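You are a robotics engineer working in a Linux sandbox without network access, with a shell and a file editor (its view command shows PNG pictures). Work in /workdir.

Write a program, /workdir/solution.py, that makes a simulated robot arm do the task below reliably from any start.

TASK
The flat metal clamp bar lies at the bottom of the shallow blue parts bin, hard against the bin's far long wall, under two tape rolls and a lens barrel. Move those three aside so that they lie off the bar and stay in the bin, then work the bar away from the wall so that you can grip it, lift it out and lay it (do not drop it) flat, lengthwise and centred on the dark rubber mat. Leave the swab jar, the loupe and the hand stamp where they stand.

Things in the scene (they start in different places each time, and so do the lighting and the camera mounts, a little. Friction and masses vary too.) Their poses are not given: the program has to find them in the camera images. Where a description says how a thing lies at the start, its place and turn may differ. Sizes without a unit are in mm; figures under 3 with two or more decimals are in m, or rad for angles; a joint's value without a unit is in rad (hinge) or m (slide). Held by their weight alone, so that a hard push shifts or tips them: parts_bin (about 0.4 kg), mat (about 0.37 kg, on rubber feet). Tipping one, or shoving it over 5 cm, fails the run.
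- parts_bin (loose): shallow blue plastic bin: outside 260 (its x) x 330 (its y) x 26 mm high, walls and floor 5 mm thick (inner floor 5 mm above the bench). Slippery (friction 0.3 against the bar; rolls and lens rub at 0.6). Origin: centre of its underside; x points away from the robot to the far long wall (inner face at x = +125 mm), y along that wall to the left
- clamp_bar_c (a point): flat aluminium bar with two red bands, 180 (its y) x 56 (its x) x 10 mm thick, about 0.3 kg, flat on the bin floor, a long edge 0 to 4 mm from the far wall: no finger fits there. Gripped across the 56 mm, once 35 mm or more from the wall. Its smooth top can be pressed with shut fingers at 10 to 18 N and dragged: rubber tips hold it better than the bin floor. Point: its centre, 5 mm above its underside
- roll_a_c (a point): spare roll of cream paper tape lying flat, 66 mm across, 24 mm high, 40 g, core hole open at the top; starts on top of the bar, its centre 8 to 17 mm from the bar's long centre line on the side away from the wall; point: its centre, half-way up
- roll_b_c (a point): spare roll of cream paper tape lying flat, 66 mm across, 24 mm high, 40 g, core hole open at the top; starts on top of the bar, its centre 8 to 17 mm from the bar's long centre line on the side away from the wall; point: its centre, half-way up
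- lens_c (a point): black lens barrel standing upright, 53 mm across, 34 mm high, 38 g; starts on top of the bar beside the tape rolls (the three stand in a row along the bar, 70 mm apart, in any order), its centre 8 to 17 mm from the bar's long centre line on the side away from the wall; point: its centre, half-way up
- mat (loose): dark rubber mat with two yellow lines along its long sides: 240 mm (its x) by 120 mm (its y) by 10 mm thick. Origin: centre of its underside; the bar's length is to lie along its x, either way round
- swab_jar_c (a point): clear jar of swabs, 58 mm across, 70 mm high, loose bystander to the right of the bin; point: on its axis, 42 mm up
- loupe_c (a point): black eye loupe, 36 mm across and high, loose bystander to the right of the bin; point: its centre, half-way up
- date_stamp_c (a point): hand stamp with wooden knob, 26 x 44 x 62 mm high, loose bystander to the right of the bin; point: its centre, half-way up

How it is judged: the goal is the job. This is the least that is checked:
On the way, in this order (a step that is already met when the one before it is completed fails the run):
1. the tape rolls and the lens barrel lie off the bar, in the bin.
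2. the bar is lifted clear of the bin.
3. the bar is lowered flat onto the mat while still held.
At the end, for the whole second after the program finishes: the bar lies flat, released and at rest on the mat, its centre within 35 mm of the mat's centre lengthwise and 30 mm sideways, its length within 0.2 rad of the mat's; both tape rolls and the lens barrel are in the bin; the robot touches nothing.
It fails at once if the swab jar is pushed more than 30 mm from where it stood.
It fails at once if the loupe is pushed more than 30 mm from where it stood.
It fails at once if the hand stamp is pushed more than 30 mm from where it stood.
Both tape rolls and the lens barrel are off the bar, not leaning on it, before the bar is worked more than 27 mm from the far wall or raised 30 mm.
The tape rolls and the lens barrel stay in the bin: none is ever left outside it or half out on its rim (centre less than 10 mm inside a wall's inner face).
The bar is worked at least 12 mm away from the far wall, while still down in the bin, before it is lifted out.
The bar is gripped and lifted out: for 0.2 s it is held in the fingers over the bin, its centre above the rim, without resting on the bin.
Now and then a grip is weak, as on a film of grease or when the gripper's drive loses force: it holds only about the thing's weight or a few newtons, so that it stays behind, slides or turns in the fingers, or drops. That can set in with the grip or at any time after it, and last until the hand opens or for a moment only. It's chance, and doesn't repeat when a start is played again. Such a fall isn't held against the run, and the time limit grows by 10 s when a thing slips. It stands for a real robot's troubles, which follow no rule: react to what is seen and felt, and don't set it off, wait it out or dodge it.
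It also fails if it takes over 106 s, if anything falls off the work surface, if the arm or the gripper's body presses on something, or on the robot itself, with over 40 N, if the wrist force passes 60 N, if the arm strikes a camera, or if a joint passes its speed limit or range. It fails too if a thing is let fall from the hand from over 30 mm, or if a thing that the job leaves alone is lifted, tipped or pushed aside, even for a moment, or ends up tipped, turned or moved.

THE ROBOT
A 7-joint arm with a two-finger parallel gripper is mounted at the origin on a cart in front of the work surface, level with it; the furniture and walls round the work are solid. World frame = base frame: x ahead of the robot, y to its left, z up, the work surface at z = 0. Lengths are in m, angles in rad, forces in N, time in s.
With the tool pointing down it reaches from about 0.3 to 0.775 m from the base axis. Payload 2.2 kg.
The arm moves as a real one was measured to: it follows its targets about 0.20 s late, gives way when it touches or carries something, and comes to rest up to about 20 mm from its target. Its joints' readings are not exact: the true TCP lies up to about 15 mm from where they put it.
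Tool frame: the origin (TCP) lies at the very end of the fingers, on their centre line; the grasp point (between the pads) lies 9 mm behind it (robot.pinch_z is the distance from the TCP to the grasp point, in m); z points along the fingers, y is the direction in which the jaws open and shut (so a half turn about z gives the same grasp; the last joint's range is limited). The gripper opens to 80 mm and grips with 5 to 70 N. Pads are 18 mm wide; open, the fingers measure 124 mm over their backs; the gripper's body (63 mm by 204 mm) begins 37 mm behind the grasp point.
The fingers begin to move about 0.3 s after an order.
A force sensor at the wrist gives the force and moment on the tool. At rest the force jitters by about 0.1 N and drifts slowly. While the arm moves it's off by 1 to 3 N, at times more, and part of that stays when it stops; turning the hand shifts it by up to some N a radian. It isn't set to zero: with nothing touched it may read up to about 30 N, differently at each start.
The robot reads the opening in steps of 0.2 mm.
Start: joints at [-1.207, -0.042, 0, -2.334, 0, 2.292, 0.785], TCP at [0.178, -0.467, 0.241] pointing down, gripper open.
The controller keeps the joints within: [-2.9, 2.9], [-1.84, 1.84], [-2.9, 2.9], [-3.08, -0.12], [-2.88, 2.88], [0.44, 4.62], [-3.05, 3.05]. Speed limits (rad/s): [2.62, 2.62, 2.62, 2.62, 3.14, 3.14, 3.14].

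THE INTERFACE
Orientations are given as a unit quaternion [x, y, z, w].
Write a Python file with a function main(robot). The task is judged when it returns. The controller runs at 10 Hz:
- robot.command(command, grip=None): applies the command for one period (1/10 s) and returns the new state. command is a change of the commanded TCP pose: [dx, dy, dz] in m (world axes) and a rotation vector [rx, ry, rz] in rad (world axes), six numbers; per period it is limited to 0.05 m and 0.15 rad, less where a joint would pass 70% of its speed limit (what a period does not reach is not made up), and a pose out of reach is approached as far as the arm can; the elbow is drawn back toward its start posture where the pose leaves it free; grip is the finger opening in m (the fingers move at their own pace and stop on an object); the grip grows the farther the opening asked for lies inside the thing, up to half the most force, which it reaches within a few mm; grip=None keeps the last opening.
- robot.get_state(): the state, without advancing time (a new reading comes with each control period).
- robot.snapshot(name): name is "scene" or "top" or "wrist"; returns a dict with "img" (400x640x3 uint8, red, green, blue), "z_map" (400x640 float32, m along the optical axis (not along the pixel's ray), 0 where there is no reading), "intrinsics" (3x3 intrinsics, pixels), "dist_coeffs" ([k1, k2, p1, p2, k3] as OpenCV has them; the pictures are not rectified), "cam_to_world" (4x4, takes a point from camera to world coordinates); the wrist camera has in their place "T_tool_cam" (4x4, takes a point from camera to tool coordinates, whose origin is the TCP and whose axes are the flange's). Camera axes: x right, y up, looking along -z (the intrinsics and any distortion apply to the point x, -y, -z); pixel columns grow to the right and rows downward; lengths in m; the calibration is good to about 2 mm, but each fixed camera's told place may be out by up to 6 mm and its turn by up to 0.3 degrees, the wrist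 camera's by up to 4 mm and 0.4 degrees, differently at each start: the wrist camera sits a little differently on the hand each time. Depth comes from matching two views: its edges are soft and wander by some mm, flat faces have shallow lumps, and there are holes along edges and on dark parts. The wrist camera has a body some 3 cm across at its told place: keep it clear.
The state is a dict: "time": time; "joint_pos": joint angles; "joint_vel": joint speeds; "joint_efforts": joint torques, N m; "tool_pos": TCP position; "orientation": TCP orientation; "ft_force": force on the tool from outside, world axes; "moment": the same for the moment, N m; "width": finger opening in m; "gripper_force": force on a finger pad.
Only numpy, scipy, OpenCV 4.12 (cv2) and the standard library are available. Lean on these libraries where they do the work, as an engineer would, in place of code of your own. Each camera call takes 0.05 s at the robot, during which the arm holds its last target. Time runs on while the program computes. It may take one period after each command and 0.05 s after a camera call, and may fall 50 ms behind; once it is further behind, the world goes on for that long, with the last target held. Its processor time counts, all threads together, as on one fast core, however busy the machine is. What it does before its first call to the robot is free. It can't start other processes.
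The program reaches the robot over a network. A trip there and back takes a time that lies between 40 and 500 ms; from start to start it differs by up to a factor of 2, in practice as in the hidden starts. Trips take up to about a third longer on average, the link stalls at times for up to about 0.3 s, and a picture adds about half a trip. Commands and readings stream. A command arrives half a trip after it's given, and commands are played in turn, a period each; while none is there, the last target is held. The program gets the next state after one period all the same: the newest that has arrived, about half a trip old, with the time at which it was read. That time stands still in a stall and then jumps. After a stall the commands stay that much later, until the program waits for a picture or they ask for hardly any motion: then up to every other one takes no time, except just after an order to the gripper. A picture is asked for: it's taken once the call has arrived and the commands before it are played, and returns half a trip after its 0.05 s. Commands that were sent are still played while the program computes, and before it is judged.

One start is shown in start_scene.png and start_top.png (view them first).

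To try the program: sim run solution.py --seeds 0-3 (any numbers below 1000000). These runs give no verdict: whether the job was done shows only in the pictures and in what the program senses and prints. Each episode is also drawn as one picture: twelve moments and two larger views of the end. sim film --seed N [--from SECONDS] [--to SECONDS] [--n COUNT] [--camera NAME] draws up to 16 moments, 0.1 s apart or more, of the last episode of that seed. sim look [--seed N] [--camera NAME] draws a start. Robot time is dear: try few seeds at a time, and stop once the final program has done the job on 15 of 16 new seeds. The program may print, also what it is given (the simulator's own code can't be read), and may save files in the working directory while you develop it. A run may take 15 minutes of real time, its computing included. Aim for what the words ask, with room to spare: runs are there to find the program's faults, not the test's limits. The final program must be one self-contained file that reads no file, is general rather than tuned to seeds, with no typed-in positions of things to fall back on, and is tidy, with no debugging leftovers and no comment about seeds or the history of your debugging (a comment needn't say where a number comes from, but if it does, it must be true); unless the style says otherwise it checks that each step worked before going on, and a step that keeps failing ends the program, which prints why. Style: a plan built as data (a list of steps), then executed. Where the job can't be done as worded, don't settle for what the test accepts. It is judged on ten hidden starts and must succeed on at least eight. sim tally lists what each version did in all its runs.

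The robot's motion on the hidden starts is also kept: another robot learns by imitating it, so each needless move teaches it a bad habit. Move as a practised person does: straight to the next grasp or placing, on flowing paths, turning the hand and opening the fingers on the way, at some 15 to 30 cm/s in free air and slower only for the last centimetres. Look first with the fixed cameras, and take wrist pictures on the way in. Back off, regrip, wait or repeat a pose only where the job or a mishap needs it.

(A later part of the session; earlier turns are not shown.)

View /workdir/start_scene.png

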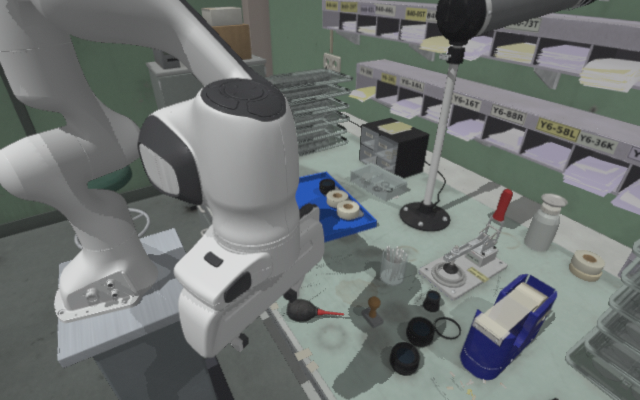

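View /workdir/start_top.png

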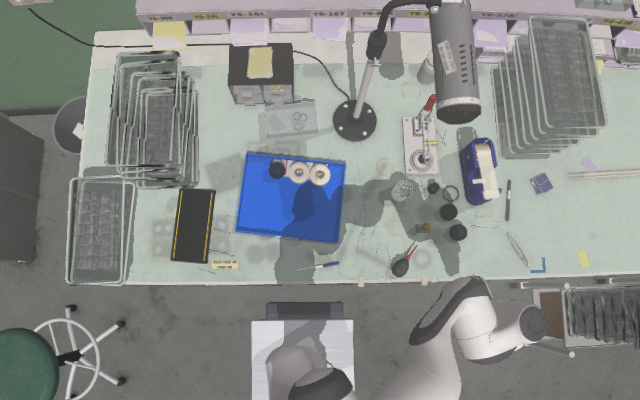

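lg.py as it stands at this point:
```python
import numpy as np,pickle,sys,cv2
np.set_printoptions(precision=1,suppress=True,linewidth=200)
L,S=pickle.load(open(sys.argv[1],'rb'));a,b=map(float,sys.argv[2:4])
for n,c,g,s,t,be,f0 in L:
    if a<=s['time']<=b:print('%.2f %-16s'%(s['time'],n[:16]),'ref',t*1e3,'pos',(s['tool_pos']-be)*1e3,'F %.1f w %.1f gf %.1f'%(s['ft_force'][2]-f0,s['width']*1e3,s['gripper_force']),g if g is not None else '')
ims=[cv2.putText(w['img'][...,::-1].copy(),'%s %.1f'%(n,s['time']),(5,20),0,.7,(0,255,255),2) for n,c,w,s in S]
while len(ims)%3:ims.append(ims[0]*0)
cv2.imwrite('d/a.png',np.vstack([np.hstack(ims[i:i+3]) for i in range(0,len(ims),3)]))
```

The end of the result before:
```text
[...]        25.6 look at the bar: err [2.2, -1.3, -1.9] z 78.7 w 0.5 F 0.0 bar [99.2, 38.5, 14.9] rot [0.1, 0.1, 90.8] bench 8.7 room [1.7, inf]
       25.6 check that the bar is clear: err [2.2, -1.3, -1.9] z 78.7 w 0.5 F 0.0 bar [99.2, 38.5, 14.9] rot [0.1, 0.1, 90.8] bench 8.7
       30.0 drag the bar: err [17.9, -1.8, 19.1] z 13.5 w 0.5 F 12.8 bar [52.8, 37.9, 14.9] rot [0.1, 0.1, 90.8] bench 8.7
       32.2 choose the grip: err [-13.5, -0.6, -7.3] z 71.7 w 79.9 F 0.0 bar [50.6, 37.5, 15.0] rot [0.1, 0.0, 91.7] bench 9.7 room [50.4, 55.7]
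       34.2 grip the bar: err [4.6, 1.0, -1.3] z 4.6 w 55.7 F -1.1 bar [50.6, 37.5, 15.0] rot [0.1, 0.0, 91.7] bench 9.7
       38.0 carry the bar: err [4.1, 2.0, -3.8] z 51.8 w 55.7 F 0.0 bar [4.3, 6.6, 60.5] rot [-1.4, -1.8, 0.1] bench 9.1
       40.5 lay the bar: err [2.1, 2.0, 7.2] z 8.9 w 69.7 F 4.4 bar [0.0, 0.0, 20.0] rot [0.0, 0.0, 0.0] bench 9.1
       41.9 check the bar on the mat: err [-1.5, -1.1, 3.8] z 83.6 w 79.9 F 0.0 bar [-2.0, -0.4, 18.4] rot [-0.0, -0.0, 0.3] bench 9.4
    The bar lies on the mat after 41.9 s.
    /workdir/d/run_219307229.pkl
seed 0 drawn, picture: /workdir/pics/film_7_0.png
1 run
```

```bash
cd /workdir; python lg.py d/run_219307229.pkl 2 45 | awk 'NR<110 || (NR>215)' | cut -c1-110 | sed 's/  */ /g'
```

View /workdir/d/a.png

View /workdir/pics/film_7_0.png

```text
2.01 look at item 1 ref [ 436.9 -204.4 209.2] pos [ 385.3 -246.6 219.4] F -0.0 w 79.9 gf 0.0 
2.09 look at item 1 ref [ 455.4 -185.7 206.9] pos [ 397.8 -229.5 218. ] F -0.6 w 79.9 gf 0.0 
2.22 look at item 1 ref [ 473.9 -167.1 204.1] pos [ 418.2 -204.4 215.7] F -0.2 w 79.9 gf 0.0 
2.31 look at item 1 ref [ 492.3 -148.6 200.8] pos [ 434. -187.3 214. ] F 0.6 w 79.9 gf 0.0 
2.41 look at item 1 ref [ 510.7 -130.1 196.7] pos [ 451.6 -170.3 211.5] F -0.5 w 79.9 gf 0.0 
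2.51 look at item 1 ref [ 528.9 -111.7 191.7] pos [ 469.5 -154.6 208.4] F -0.9 w 79.9 gf 0.0 
2.59 look at item 1 ref [546.9 -93.5 185.5] pos [ 485. -141.9 205.3] F -0.3 w 79.9 gf 0.0 
2.72 look at item 1 ref [564.7 -75.6 177.8] pos [ 509.3 -121.9 199.3] F -1.3 w 79.9 gf 0.0 
2.82 look at item 1 ref [581.9 -58.4 167.8] pos [ 528.8 -104.6 193.2] F -0.2 w 79.9 gf 0.0 
2.91 look at item 1 ref [597.7 -42.4 154.3] pos [546.2 -88.3 186.5] F -0.4 w 79.9 gf 0.0 
3.02 look at item 1 ref [609.1 -30.9 138.1] pos [565.7 -69.9 176.7] F 0.8 w 79.9 gf 0.0 
3.12 look at item 1 ref [614.3 -25.7 123.2] pos [581.7 -54.2 165. ] F -0.4 w 79.9 gf 0.0 
3.22 look at item 1 ref [615.5 -24.4 113.3] pos [595. -41.3 150.3] F 0.5 w 79.9 gf 0.0 
3.32 look at item 1 ref [615.6 -24.3 110. ] pos [604.2 -33. 133.5] F -0.7 w 79.9 gf 0.0 
3.39 look at item 1 ref [615.6 -24.3 110. ] pos [608.4 -30.3 121.7] F -0.9 w 79.9 gf 0.0 
3.52 look at item 1 ref [615.6 -24.3 110. ] pos [612.6 -30.4 108.2] F -1.8 w 79.9 gf 0.0 
3.60 look at item 1 ref [615.6 -24.3 110. ] pos [614.7 -31.7 104.7] F -1.7 w 79.9 gf 0.0 
4.20 grip item 1 ref [615.6 -24.3 101.9] pos [621.4 -30.4 98.6] F 0.1 w 79.9 gf 0.0 
4.31 grip item 1 ref [616.1 -24.8 99.1] pos [621.3 -30.9 98.5] F -0.2 w 79.9 gf 0.0 
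4.39 grip item 1 ref [617.6 -25.9 90.7] pos [621.3 -31. 98.5] F -0.2 w 79.9 gf 0.0 
4.50 grip item 1 ref [619.4 -27.4 76.4] pos [621.6 -30.9 98. ] F 0.2 w 79.9 gf 0.0 
4.61 grip item 1 ref [620.5 -28.2 59.2] pos [623.3 -30.6 94.7] F 1.1 w 79.9 gf 0.0 
4.71 grip item 1 ref [620.6 -28.3 47.1] pos [624.6 -30.1 85.3] F 1.5 w 79.9 gf 0.0 
4.80 grip item 1 ref [620.6 -28.3 40.8] pos [624.4 -29.5 71.6] F -0.1 w 79.9 gf 0.0 
4.90 grip item 1 ref [620.6 -28.3 36.7] pos [623. -28.7 55.7] F -0.2 w 79.9 gf 0.0 
5.01 grip item 1 ref [620.6 -28.3 32.6] pos [621.4 -28.2 42.7] F -0.6 w 79.9 gf 0.0 
5.10 grip item 1 ref [620.6 -28.3 30. ] pos [620.6 -28.2 36.1] F -0.7 w 79.9 gf 0.0 
5.21 grip item 1 ref [620.6 -28.3 30. ] pos [620.3 -28.4 32.1] F -0.1 w 79.9 gf 0.0 
5.28 grip item 1 ref [620.6 -28.3 30. ] pos [620.3 -28.5 30.6] F -0.1 w 79.9 gf 0.0 0.025
5.38 grip item 1 ref [620.6 -28.3 30. ] pos [620.5 -28.4 30. ] F 0.1 w 79.9 gf 0.0 
5.50 grip item 1 ref [620.6 -28.3 30. ] pos [620.9 -28.1 30. ] F 0.0 w 79.9 gf 0.0 
5.60 grip item 1 ref [620.6 -28.3 30. ] pos [621. -27.9 29.9] F 0.1 w 79.9 gf 0.0 
5.71 grip item 1 ref [620.6 -28.3 30. ] pos [621.1 -27.8 29.8] F 0.2 w 77.8 gf 0.0 
5.80 grip item 1 ref [620.6 -28.3 30. ] pos [621.2 -27.6 29.7] F 0.1 w 69.9 gf 0.0 
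5.91 grip item 1 ref [620.6 -28.3 30. ] pos [621.3 -27.6 29.5] F 1.9 w 63.8 gf 34.7 
5.99 park item 1 ref [620.6 -28.3 30. ] pos [621.4 -27.5 29.5] F 2.9 w 63.8 gf 34.8 
6.09 park item 1 ref [619.7 -28.3 32.9] pos [621.4 -27.5 29.5] F 2.7 w 63.8 gf 34.8 
6.21 park item 1 ref [616.2 -28. 41.5] pos [621.5 -27.5 29.6] F 0.9 w 63.8 gf 34.7 
6.30 park item 1 ref [606.8 -27.2 47.4] pos [621.4 -27.4 29.9] F -0.8 w 63.8 gf 34.7 
6.41 park item 1 ref [591.1 -25.9 47.3] pos [618.9 -27. 33. ] F -0.7 w 63.8 gf 34.7 
6.49 park item 1 ref [569.3 -24.2 46.7] pos [614.1 -26.5 37.3] F -0.5 w 63.8 gf 34.7 
6.61 park item 1 ref [544. -22.1 46. ] pos [601.7 -25.3 41.8] F 0.1 w 63.8 gf 34.7 
6.69 park item 1 ref [518.9 -20. 45.2] pos [588. -24. 42.4] F 0.4 w 63.8 gf 34.7 
6.81 park item 1 ref [497.9 -18.3 44.6] pos [563.1 -21.6 41.2] F -0.4 w 63.8 gf 34.7 
6.91 park item 1 ref [483.5 -17.1 41.5] pos [539.1 -19.7 40.2] F 0.2 w 63.8 gf 34.7 
7.01 park item 1 ref [476.7 -16.6 32.3] pos [516.2 -18.2 39.9] F 0.1 w 63.8 gf 34.7 
7.10 park item 1 ref [475.6 -16.5 25.3] pos [499.2 -17.2 39.2] F 0.7 w 63.8 gf 34.7 
7.21 park item 1 ref [475.6 -16.5 21.1] pos [486.5 -16.7 35.8] F 0.0 w 63.8 gf 34.7 
7.30 park item 1 ref [475.6 -16.5 18.3] pos [480.4 -16.7 32.2] F -0.8 w 63.8 gf 34.7 
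7.41 park item 1 ref [475.6 -16.5 18.3] pos [476.7 -17. 29.9] F -0.3 w 63.8 gf 34.7 
7.51 park item 1 ref [475.6 -16.5 18.3] pos [475.1 -17.3 28.8] F -0.5 w 63.8 gf 34.7 
7.61 park item 1 ref [475.6 -16.5 18.3] pos [474.4 -17.3 28.1] F -0.4 w 63.8 gf 34.7 
7.70 park item 1 ref [475.6 -16.5 18.3] pos [474.2 -17.3 27.4] F -0.4 w 63.8 gf 34.7 
7.79 park item 1 ref [475.6 -16.5 18.3] pos [474.1 -17.2 26.4] F -0.3 w 63.8 gf 34.7 
7.90 park item 1 ref [475.6 -16.5 18.3] pos [473.8 -16.9 24.8] F 0.0 w 63.8 gf 34.7 
8.00 park item 1 ref [475.6 -16.5 18.3] pos [473.4 -16.8 23.1] F -0.1 w 63.8 gf 34.7 
8.11 park item 1 ref [475.6 -16.5 18.3] pos [473. -16.6 21.5] F -0.1 w 63.8 gf 34.7 
8.18 park item 1 ref [475.6 -16.5 18.3] pos [472.8 -16.4 20.7] F -0.3 w 63.8 gf 34.7 
8.31 park item 1 ref [475.6 -16.5 18.3] pos [472.6 -16.4 19.7] F -0.0 w 63.8 gf 34.7 0.08
8.41 park item 1 ref [475.6 -16.5 18.3] pos [472.5 -16.3 19.2] F -0.0 w 63.8 gf 34.7 
8.50 park item 1 ref [475.6 -16.5 18.3] pos [472.5 -16.2 19. ] F -0.1 w 63.8 gf 34.7 
8.60 park item 1 ref [475.6 -16.5 18.3] pos [472.5 -16.1 19. ] F -0.1 w 63.8 gf 34.7 
8.71 park item 1 ref [475.6 -16.5 18.3] pos [472.5 -16.1 19. ] F 0.4 w 65.5 gf 0.0 
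8.79 park item 1 ref [475.6 -16.5 18.3] pos [472.6 -16.1 19.1] F 0.3 w 72.2 gf 0.0 
8.90 look at item 2 ref [475.6 -16.5 18.3] pos [472.6 -16.1 19.1] F 0.3 w 79.0 gf 0.0 0.08
9.01 look at item 2 ref [475.6 -16.5 21.5] pos [472.7 -16.1 19.1] F 0.4 w 79.9 gf 0.0 
9.08 look at item 2 ref [475.6 -16.5 31. ] pos [472.7 -16.1 19.1] F 0.3 w 79.9 gf 0.0 
9.21 look at item 2 ref [475.6 -16.5 46.9] pos [472.8 -16.1 19.3] F -0.3 w 79.9 gf 0.0 
9.31 look at item 2 ref [476.2 -16.3 67.8] pos [474.6 -16.2 22.6] F -0.8 w 79.9 gf 0.0 
9.41 look at item 2 ref [482.5 -14.2 83.4] pos [477. -16.9 31.6] F -0.2 w 79.9 gf 0.0 
9.45 look at item 2 ref [495.2 -10. 91.5] pos [478.1 -17.4 37.4] F -0.3 w 79.9 gf 0.0 
9.61 look at item 2 ref [515.1 -3.3 92.8] pos [483.7 -17.9 66.3] F 1.6 w 79.9 gf 0.0 
9.68 look at item 2 ref [539.3 4.8 92. ] pos [487.6 -16.4 79.3] F 1.3 w 79.9 gf 0.0 
9.81 look at item 2 ref [563.7 12.9 91.3] pos [497.7 -11.2 93.7] F 0.7 w 79.9 gf 0.0 
9.89 look at item 2 ref [588. 21.1 90.5] pos [508.6 -6.2 99.9] F 0.5 w 79.9 gf 0.0 
10.01 look at item 2 ref [609.1 28.1 89.8] pos [529.9 2.6 106.2] F -0.4 w 79.9 gf 0.0 
10.10 look at item 2 ref [624.1 33.1 89.4] pos [550. 10.6 108.4] F 0.9 w 79.9 gf 0.0 
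10.20 look at item 2 ref [633.1 36.1 89.1] pos [572.5 19.1 107.8] F 0.1 w 79.9 gf 0.0 
10.29 look at item 2 ref [636.1 37.2 89. ] pos [591.2 25.7 104.4] F 0.9 w 79.9 gf 0.0 
10.40 look at item 2 ref [636.1 37.2 89. ] pos [608.4 31.1 98.5] F 0.6 w 79.9 gf 0.0 
10.51 look at item 2 ref [636.1 37.2 89. ] pos [619.6 33.9 92.1] F 0.3 w 79.9 gf 0.0 
10.60 look at item 2 ref [636.1 37.2 89. ] pos [625.3 34.7 87.7] F 0.1 w 79.9 gf 0.0 
11.27 grip item 2 ref [636.1 37.2 88. ] pos [637. 36.5 83.3] F -0.0 w 79.9 gf 0.0 
11.37 grip item 2 ref [636.3 37.3 85.1] pos [636.9 36.5 83.1] F -0.1 w 79.9 gf 0.0 
11.45 grip item 2 ref [636.8 37.6 76.6] pos [637.1 36.5 83. ] F -0.2 w 79.9 gf 0.0 
11.57 grip item 2 ref [637.2 37.9 62.7] pos [638.2 36.8 81.4] F 0.6 w 79.9 gf 0.0 
11.64 grip item 2 ref [637.2 37.9 51.1] pos [638.9 37.2 78. ] F 1.8 w 79.9 gf 0.0 
11.75 grip item 2 ref [637.2 37.9 45.1] pos [638.5 37.7 68.6] F 0.7 w 79.9 gf 0.0 
11.86 grip item 2 ref [637.2 37.9 41. ] pos [637.9 38. 56. ] F 0.2 w 79.9 gf 0.0 
11.97 grip item 2 ref [637.2 37.9 37. ] pos [637.4 38.3 44.8] F -0.8 w 79.9 gf 0.0 
12.07 grip item 2 ref [637.2 37.9 34.4] pos [637.5 38.4 37.8] F -0.5 w 79.9 gf 0.0 
12.16 grip item 2 ref [637.2 37.9 34.4] pos [638. 38.6 33.9] F -0.4 w 79.9 gf 0.0 
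12.27 grip item 2 ref [637.2 37.9 34.4] pos [638.6 38.8 31.5] F -0.2 w 79.9 gf 0.0 
12.37 grip item 2 ref [637.2 37.9 34.4] pos [639.1 38.9 31.2] F 0.3 w 79.9 gf 0.0 0.025
12.45 grip item 2 ref [637.2 37.9 34.4] pos [639.8 39. 31.7] F 0.3 w 79.9 gf 0.0 
12.55 grip item 2 ref [637.2 37.9 34.4] pos [640.5 39.1 32. ] F 0.4 w 79.9 gf 0.0 
12.67 grip item 2 ref [637.2 37.9 34.4] pos [640.9 39. 32.2] F 0.1 w 79.9 gf 0.0 
12.77 grip item 2 ref [637.2 37.9 34.4] pos [641.2 39.1 32.3] F 0.3 w 77.8 gf 0.0 
12.83 grip item 2 ref [637.2 37.9 34.4] pos [641.4 39. 32.3] F 0.3 w 72.2 gf 0.0 
12.96 grip item 2 ref [637.2 37.9 34.4] pos [641.6 39. 32.5] F 0.5 w 60.1 gf 0.1 
13.06 grip item 2 ref [637.2 37.9 34.4] pos [641.8 39.1 32.6] F 0.1 w 50.8 gf 35.0 
13.16 park item 2 ref [637.2 37.9 34.4] pos [641.8 39.1 32.6] F -0.0 w 50.8 gf 34.9 
13.27 park item 2 ref [636.3 38.1 37.4] pos [641.9 39.1 32.6] F -0.1 w 50.8 gf 34.9 
13.37 park item 2 ref [632.7 38.7 46. ] pos [642. 39.2 32.6] F -0.0 w 50.8 gf 34.9 
13.46 park item 2 ref [623.2 40.4 51.9] pos [641.9 39.2 33. ] F -0.4 w 50.8 gf 34.9 
13.55 park item 2 ref [607.3 43.3 51.7] pos [639.7 39.5 35.6] F -0.7 w 50.8 gf 34.9 
13.67 park item 2 ref [585.1 47.2 51.1] pos [632.4 40.8 41.7] F 0.2 w 50.8 gf 34.9 
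13.77 park item 2 ref [560. 51.7 50.4] pos [620.9 43.4 45.5] F 1.0 w 50.8 gf 34.9 
13.86 park item 2 ref [534.9 56.2 49.6] pos [605.2 47.1 46.2] F 0.2 w 50.8 gf 34.9 
25.78 drag the bar ref [643.2 37.6 77.4] pos [644.8 36.2 78.7] F 0.2 w 0.5 gf 0.0 
25.78 drag the bar ref [645.1 38. 67.7] pos [644.8 36.2 78.7] F 0.2 w 0.5 gf 0.0 
26.02 drag the bar ref [646.8 38.4 51.5] pos [646.1 36.6 76.4] F 0.9 w 0.5 gf 0.0 
26.12 drag the bar ref [646.9 38.5 36.7] pos [647.5 37.1 71.4] F 0.1 w 0.5 gf 0.0 
26.23 drag the bar ref [646.9 38.5 28.5] pos [648.2 37.5 63.7] F 0.5 w 0.5 gf 0.0 
26.32 drag the bar ref [646.9 38.5 24.1] pos [647.9 37.9 52.8] F 0.2 w 0.5 gf 0.0 
26.43 drag the bar ref [646.9 38.5 19.8] pos [647.5 38. 39.6] F -0.5 w 0.5 gf 0.0 
26.52 drag the bar ref [646.9 38.5 16.9] pos [647.1 38. 28.1] F -1.4 w 0.5 gf 0.0 
26.62 drag the bar ref [646.9 38.5 18.9] pos [647. 37.9 21. ] F -0.9 w 0.5 gf 0.0 
26.73 drag the bar ref [646.9 38.5 16.2] pos [647.3 37.9 16.4] F -0.6 w 0.5 gf 0.0 
26.82 drag the bar ref [646.9 38.5 13.2] pos [647.9 37.9 15.1] F -0.5 w 0.5 gf 0.0 
26.89 drag the bar ref [646.9 38.5 10.2] pos [648.5 37.9 15.3] F -0.3 w 0.5 gf 0.0 
26.92 drag the bar ref [646.9 38.5 7.2] pos [648.7 37.9 15.4] F -0.3 w 0.5 gf 0.0 
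26.92 drag the bar ref [646.9 38.5 4.2] pos [648.7 37.9 15.4] F -0.3 w 0.5 gf 0.0 
27.23 drag the bar ref [646.9 38.5 1.7] pos [650.1 38.1 14. ] F 5.0 w 0.5 gf 2.6 
27.32 drag the bar ref [646.9 38.5 1.7] pos [650.2 38.1 14. ] F 5.4 w 0.5 gf 2.8 
27.39 drag the bar ref [646.9 38.5 1.9] pos [650.2 38.1 14. ] F 6.8 w 0.5 gf 3.6 
27.52 drag the bar ref [646.9 38.5 0.9] pos [650.4 38.2 14. ] F 8.1 w 0.5 gf 4.2 
27.62 drag the bar ref [646.9 38.5 -0.4] pos [650.5 38.2 14. ] F 8.5 w 0.5 gf 4.3 
27.73 drag the bar ref [646.9 38.5 -1.7] pos [650.5 38.2 13.9] F 9.0 w 0.5 gf 4.7 
27.82 drag the bar ref [646.9 38.5 -3.3] pos [650.6 38.1 13.9] F 9.9 w 0.5 gf 5.1 
27.92 drag the bar ref [646.9 38.5 -4.4] pos [650.7 38.2 13.9] F 10.8 w 0.5 gf 5.5 
28.02 drag the bar ref [646.9 38.5 -4.7] pos [650.9 38.2 13.8] F 11.7 w 0.5 gf 5.9 
28.12 drag the bar ref [646.9 38.5 -4.7] pos [650.9 38.2 13.8] F 12.7 w 0.5 gf 6.4 
28.22 drag the bar ref [646. 38.6 -3.7] pos [651. 38.2 13.8] F 13.2 w 0.5 gf 6.7 
28.32 drag the bar ref [643.3 39.1 -3.3] pos [651. 38.2 13.8] F 14.2 w 0.5 gf 7.2 
28.41 drag the bar ref [639. 39.9 -3.3] pos [651.1 38.2 13.8] F 16.1 w 0.5 gf 8.1 
28.42 drag the bar ref [633.6 40.9 -3.4] pos [651. 38.3 13.7] F 16.1 w 0.5 gf 8.1 
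28.42 drag the bar ref [627.4 42.1 -2.9] pos [651. 38.3 13.7] F 16.1 w 0.5 gf 8.1 
28.72 drag the bar ref [620.9 43.3 -2.9] pos [650.7 38.5 13.9] F 13.9 w 0.5 gf 7.0 
28.82 drag the bar ref [614.7 44.4 -2.9] pos [650.7 38.5 14. ] F 13.6 w 0.5 gf 6.9 
28.93 drag the bar ref [609.2 45.5 -3.6] pos [650.6 38.6 14. ] F 12.6 w 0.5 gf 6.3 
29.02 drag the bar ref [605. 46.2 -4.1] pos [649.7 38.9 14.2] F 13.6 w 0.5 gf 6.6 
29.09 drag the bar ref [602.3 46.7 -4.5] pos [647.7 39.5 14.1] F 13.6 w 0.5 gf 6.6 
29.23 drag the bar ref [601.4 46.9 -4.2] pos [641.4 41.3 14. ] F 13.6 w 0.5 gf 6.8 
29.32 drag the bar ref [601.4 46.9 -4. ] pos [636.2 42.6 14. ] F 14.2 w 0.5 gf 6.8 
29.40 drag the bar ref [601.4 46.9 -3.8] pos [632.5 43.3 13.9] F 13.7 w 0.5 gf 6.8 
29.52 drag the bar ref [601.4 46.9 -3.3] pos [627.8 44.2 13.8] F 13.1 w 0.5 gf 6.5 
29.61 drag the bar ref [601.4 46.9 -3.3] pos [625.4 44.5 13.7] F 12.4 w 0.5 gf 6.4 
29.72 drag the bar ref [601.4 46.9 -3.8] pos [623.6 44.8 13.7] F 12.4 w 0.5 gf 6.4 
29.82 drag the bar ref [601.4 46.9 -4.6] pos [622.4 44.9 13.6] F 12.7 w 0.5 gf 6.3 
29.93 drag the bar ref [601.4 46.9 -5.2] pos [620.8 45. 13.6] F 12.5 w 0.5 gf 6.3 
30.02 drag the bar ref [601.4 46.9 -5.5] pos [619.2 45.1 13.5] F 12.8 w 0.5 gf 6.4 
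30.12 choose the grip ref [601.4 46.9 -5.6] pos [617.2 45.2 13.4] F 13.6 w 0.5 gf 6.6 
30.15 choose the grip ref [601.4 46.9 -2.1] pos [616.7 45.2 13.4] F 13.6 w 0.5 gf 6.6 0.08
30.15 choose the grip ref [601.4 46.9 8.4] pos [616.7 45.2 13.4] F 13.6 w 0.5 gf 6.6 
30.42 choose the grip ref [601.4 46.9 25.8] pos [612. 45.6 13.3] F 13.7 w 0.5 gf 6.8 
30.49 choose the grip ref [601.4 46.9 48.6] pos [610.5 45.8 13.3] F 13.0 w 0.5 gf 6.4 
30.62 choose the grip ref [601.4 46.9 66. ] pos [605.1 45.9 13.4] F 6.7 w 0.5 gf 3.6 
30.72 choose the grip ref [601.4 46.9 76.5] pos [598.1 45.9 13.6] F 0.2 w 0.5 gf 0.4 
30.82 choose the grip ref [601.4 46.9 80. ] pos [589.7 45.9 16.6] F -1.4 w 5.1 gf 0.0 
30.92 choose the grip ref [601.4 46.9 80. ] pos [587. 46. 27.3] F -1.3 w 13.7 gf 0.0 
31.02 choose the grip ref [601.4 46.9 80. ] pos [586.8 46.1 44.3] F -0.1 w 23.5 gf 0.0 
31.12 choose the grip ref [601.4 46.9 80. ] pos [586.6 46.2 60. ] F 0.7 w 33.6 gf 0.0 
31.21 choose the grip ref [601.4 46.9 80. ] pos [585.8 46.2 69. ] F 1.0 w 42.9 gf 0.0 
31.30 choose the grip ref [601.4 46.9 80. ] pos [585.3 46.2 72.1] F 0.4 w 52.0 gf 0.0 
31.42 choose the grip ref [601.4 46.9 80. ] pos [584.7 46.1 71.9] F -0.4 w 63.6 gf 0.0 
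31.52 choose the grip ref [601.4 46.9 80. ] pos [584.5 46.1 71.7] F -0.2 w 73.6 gf 0.0 
31.62 choose the grip ref [601.4 46.9 80. ] pos [584.5 46.1 71.6] F 0.0 w 79.2 gf 0.0 
31.72 choose the grip ref [601.4 46.9 80. ] pos [584.1 46. 70.8] F -0.1 w 79.9 gf 0.0 
32.25 grip the bar ref [601.4 46.9 79. ] pos [589. 46.5 72.7] F -0.5 w 79.9 gf 0.0 
32.36 grip the bar ref [601.1 46.9 76.1] pos [589.5 46.5 73. ] F -0.3 w 79.9 gf 0.0 
32.44 grip the bar ref [600.3 46.9 67.4] pos [589.7 46.6 73.2] F -0.3 w 79.9 gf 0.0 
32.55 grip the bar ref [599.5 46.9 53. ] pos [591.4 46.7 72.8] F 0.3 w 79.9 gf 0.0 
32.66 grip the bar ref [599.1 46.9 35.5] pos [594.1 46.9 67.9] F 0.4 w 79.9 gf 0.0 
32.73 grip the bar ref [599.1 46.9 23.2] pos [594.8 46.9 60.6] F 0.6 w 79.9 gf 0.0 
32.86 grip the bar ref [599.1 46.9 16.8] pos [595.8 47. 42.7] F -0.7 w 79.9 gf 0.0 
32.95 grip the bar ref [599.1 46.9 12.7] pos [596.4 47. 28.8] F -1.3 w 79.9 gf 0.0 
33.06 grip the bar ref [599.1 46.9 8.6] pos [597.1 47.1 16. ] F -0.9 w 79.9 gf 0.0 
33.14 grip the bar ref [599.1 46.9 6. ] pos [598. 47.2 9.9] F -1.6 w 79.9 gf 0.0 
33.25 grip the bar ref [599.1 46.9 6. ] pos [599.3 47.4 5.5] F -0.8 w 79.9 gf 0.0 
33.35 grip the bar ref [599.1 46.9 6. ] pos [600.5 47.4 3.7] F -0.6 w 79.9 gf 0.0 
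33.46 grip the bar ref [599.1 46.9 6. ] pos [601.4 47.5 3.6] F -0.4 w 79.9 gf 0.0 0.025
33.54 grip the bar ref [599.1 46.9 6. ] pos [602.1 47.6 4. ] F -0.4 w 79.9 gf 0.0 
33.66 grip the bar ref [599.1 46.9 6. ] pos [602.8 47.6 4.3] F -0.6 w 79.9 gf 0.0 
33.75 grip the bar ref [599.1 46.9 6. ] pos [603.2 47.7 4.4] F -0.6 w 79.9 gf 0.0 
33.84 grip the bar ref [599.1 46.9 6. ] pos [603.5 47.7 4.6] F -0.3 w 78.3 gf 0.0 
33.93 grip the bar ref [599.1 46.9 6. ] pos [603.6 47.7 4.6] F -0.2 w 70.8 gf 0.0 
34.04 grip the bar ref [599.1 46.9 6. ] pos [603.7 47.9 4.6] F -0.6 w 60.1 gf 0.4 
34.16 grip the bar ref [599.1 46.9 6. ] pos [603.7 47.9 4.6] F -1.1 w 55.7 gf 35.0 
34.24 carry the bar ref [599.1 46.9 6. ] pos [603.7 48. 4.6] F -1.0 w 55.7 gf 35.0 
34.34 carry the bar ref [599.1 46.9 9.3] pos [603.8 48. 4.7] F -1.0 w 55.7 gf 35.0 
34.39 carry the bar ref [599.1 46.9 19.1] pos [603.8 48. 4.7] F -1.0 w 55.7 gf 35.0 
34.56 carry the bar ref [599.1 46.9 35.5] pos [603.6 47.9 4.7] F -4.1 w 55.7 gf 35.0 
34.66 carry the bar ref [596.1 49.5 52.7] pos [601.6 47.8 5.5] F -4.1 w 55.7 gf 35.0 
34.73 carry the bar ref [587.8 56.6 62.3] pos [600.3 47.7 7. ] F -4.8 w 55.7 gf 35.0 
34.84 carry the bar ref [573.3 68.9 64.7] pos [600.5 47.8 13. ] F -5.6 w 55.7 gf 35.0 
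34.95 carry the bar ref [557.5 82.7 64.5] pos [601.6 49. 25.9] F -4.7 w 55.7 gf 35.0 
35.05 carry the bar ref [543.8 95.4 64.3] pos [598.9 53.3 40.2] F -4.1 w 55.7 gf 35.0 
35.14 carry the bar ref [531.4 107.3 64. ] pos [591.6 61.5 50.5] F -3.0 w 55.7 gf 35.0 
35.26 carry the bar ref [520. 118.9 63.8] pos [575.2 76.3 56.9] F -2.9 w 55.7 gf 35.0 
35.36 carry the bar ref [509.3 130.4 63.5] pos [559.4 89.5 58.8] F -3.3 w 55.7 gf 35.0 
35.45 carry the bar ref [499. 142.1 63.2] pos [545.8 100.7 59.7] F -4.1 w 55.7 gf 35.0 
35.56 carry the bar ref [489.1 154. 62.9] pos [531. 113.2 60.9] F -4.0 w 55.7 gf 35.0 
35.66 carry the bar ref [479.4 166.3 62.5] pos [517.8 124.5 62.1] F -3.9 w 55.7 gf 35.0 
35.76 carry the bar ref [469.9 179.4 62. ] pos [505.1 135.7 63. ] F -4.8 w 55.7 gf 35.0 
35.85 carry the bar ref [460.5 193.4 61.5] pos [493.9 146.1 63.3] F -4.5 w 55.7 gf 35.0 
35.96 carry the bar ref [451.2 208.9 60.9] pos [481.5 159.2 63.4] F -3.9 w 55.7 gf 35.0 
36.05 carry the bar ref [441.6 226.8 60.2] pos [471.5 171. 63.4] F -3.6 w 55.7 gf 35.0 
36.16 carry the bar ref [431.8 248.8 59.2] pos [460.2 186. 63.4] F -4.7 w 55.7 gf 35.0 
36.23 carry the bar ref [423.3 273.5 58. ] pos [452.6 197.3 63.3] F -5.3 w 55.7 gf 35.0 
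36.35 carry the bar ref [417.8 295.7 56.7] pos [441. 216.9 62.9] F -4.7 w 55.7 gf 35.0 
36.45 carry the bar ref [415.3 311.9 55.8] pos [430.9 236.1 63.3] F -4.5 w 55.7 gf 35.0 
36.56 carry the bar ref [414.3 321.6 55.2] pos [418.6 259.1 64.1] F -4.5 w 55.7 gf 35.0 
36.65 carry the bar ref [414. 324.9 55. ] pos [409.8 279.9 65.2] F -5.1 w 55.7 gf 35.0 
36.76 carry the bar ref [414. 324.9 55. ] pos [402.8 303.1 65.9] F -4.1 w 55.7 gf 35.0 
36.85 carry the bar ref [414. 324.9 55. ] pos [400.1 317.4 65.2] F -3.9 w 55.7 gf 35.0 
36.96 carry the bar ref [414. 324.9 55. ] pos [400.1 326.6 63.2] F -4.3 w 55.7 gf 35.0 
37.05 carry the bar ref [414. 324.9 55. ] pos [402.2 329.1 61. ] F -4.6 w 55.7 gf 35.0 
37.16 carry the bar ref [414. 324.9 55. ] pos [405.7 329.7 58.4] F -4.3 w 55.7 gf 35.0 
37.26 carry the bar ref [414. 324.9 55. ] pos [408.9 330. 56.2] F -4.2 w 55.7 gf 35.0 
37.36 carry the bar ref [414. 324.9 55. ] pos [411.5 330.2 54.2] F -4.4 w 55.7 gf 35.0 
38.06 lay the bar ref [414. 324.9 55.6] pos [417.9 327. 51.7] F -0.1 w 55.7 gf 35.0 
38.18 lay the bar ref [414. 324. 52.6] pos [418. 327. 51.8] F -0.0 w 55.7 gf 35.0 
38.28 lay the bar ref [414. 322.1 43.4] pos [418.1 326.7 51.6] F -0.1 w 55.7 gf 35.0 
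38.39 lay the bar ref [414. 320.5 30.7] pos [417.7 325.8 50. ] F 0.9 w 55.7 gf 35.0 
38.48 lay the bar ref [413.9 320.3 23.6] pos [416.5 324.2 46.3] F 0.7 w 55.7 gf 35.0 
38.59 lay the bar ref [413.9 320.2 19.3] pos [414.7 321.5 37. ] F -0.1 w 55.7 gf 35.0 
38.68 lay the bar ref [413.9 320.2 15.1] pos [413.7 319.5 28.7] F -0.2 w 55.7 gf 35.0 
38.77 lay the bar ref [413.9 320.2 12.3] pos [413.1 318.1 21.8] F -0.2 w 55.7 gf 35.0 
38.81 lay the bar ref [413.9 320.2 14.3] pos [413.1 317.9 19.9] F -0.3 w 55.7 gf 35.0 
38.98 lay the bar ref [413.9 320.2 13.4] pos [413.2 318.5 13.1] F -0.3 w 55.7 gf 35.0 
39.07 lay the bar ref [413.9 320.2 10.9] pos [413.3 319.3 12.3] F 0.0 w 55.7 gf 35.0 
39.17 lay the bar ref [413.9 320.2 8.3] pos [413.8 320.3 12.7] F 0.3 w 55.7 gf 35.0 
39.29 lay the bar ref [413.9 320.2 6.6] pos [414.4 320.9 12.8] F 0.4 w 55.7 gf 35.0 
39.38 lay the bar ref [413.9 320.2 5.8] pos [414.5 321.1 11.9] F 0.5 w 55.7 gf 35.0 
39.47 lay the bar ref [413.9 320.2 4.6] pos [414.2 321. 10.3] F 0.4 w 55.7 gf 35.0 
39.58 lay the bar ref [413.9 320.2 3. ] pos [414.5 321.3 9.6] F 4.4 w 55.7 gf 35.0 
39.68 lay the bar ref [413.9 320.2 1.2] pos [414.5 321.3 9.5] F 9.2 w 55.7 gf 35.0 
39.79 lay the bar ref [413.9 320.2 1.7] pos [414.5 321.2 9.4] F 11.6 w 55.7 gf 35.0 
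39.89 lay the bar ref [413.9 320.2 1.7] pos [414.4 321.2 9.4] F 12.9 w 55.7 gf 35.0 0.08
39.98 lay the bar ref [413.9 320.2 1.7] pos [414.5 321.3 9.4] F 12.6 w 55.7 gf 35.0 
40.09 lay the bar ref [413.9 320.2 1.7] pos [414.5 321.2 9.4] F 12.6 w 55.7 gf 35.0 
40.17 lay the bar ref [413.9 320.2 1.7] pos [414.5 321.3 9.4] F 12.9 w 55.7 gf 35.0 
40.28 lay the bar ref [413.9 320.2 1.7] pos [414.5 321.2 9.4] F 12.9 w 55.7 gf 35.0 
40.38 lay the bar ref [413.9 320.2 1.7] pos [415.3 321.7 9.4] F 4.5 w 59.6 gf 0.0 
40.48 lay the bar ref [413.9 320.2 1.7] pos [416. 322.2 8.9] F 4.4 w 69.7 gf 0.0 
40.58 check the bar on ref [413.9 320.2 1.7] pos [416.2 322.2 8.5] F 4.3 w 77.8 gf 0.0 0.08
40.69 check the bar on ref [414. 320.2 4.9] pos [416.3 322.4 8.3] F 4.5 w 79.9 gf 0.0 
40.78 check the bar on ref [414.2 320.2 14.5] pos [416.4 322.4 8.3] F 4.3 w 79.9 gf 0.0 
40.88 check the bar on ref [414.7 320.3 30.4] pos [416.3 322.5 8.3] F 4.5 w 79.9 gf 0.0 
40.98 check the bar on ref [415.3 320.4 51.2] pos [416.4 322.7 8.6] F 3.6 w 79.9 gf 0.0 
41.08 check the bar on ref [415.7 320.5 67.2] pos [417.4 323.3 11.9] F 3.2 w 79.9 gf 0.0 
41.17 check the bar on ref [416. 320.5 76.8] pos [419.9 324.2 21.7] F 3.3 w 79.9 gf 0.0 
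41.29 check the bar on ref [416. 320.5 80. ] pos [423.2 324.6 41. ] F 4.0 w 79.9 gf 0.0 
41.38 check the bar on ref [416. 320.5 80. ] pos [425. 324.3 57.7] F 4.5 w 79.9 gf 0.0 
41.49 check the bar on ref [416. 320.5 80. ] pos [425. 323.4 73.2] F 4.5 w 79.9 gf 0.0 
41.59 check the bar on ref [416. 320.5 80. ] pos [422.9 322.1 80.7] F 4.6 w 79.9 gf 0.0
```

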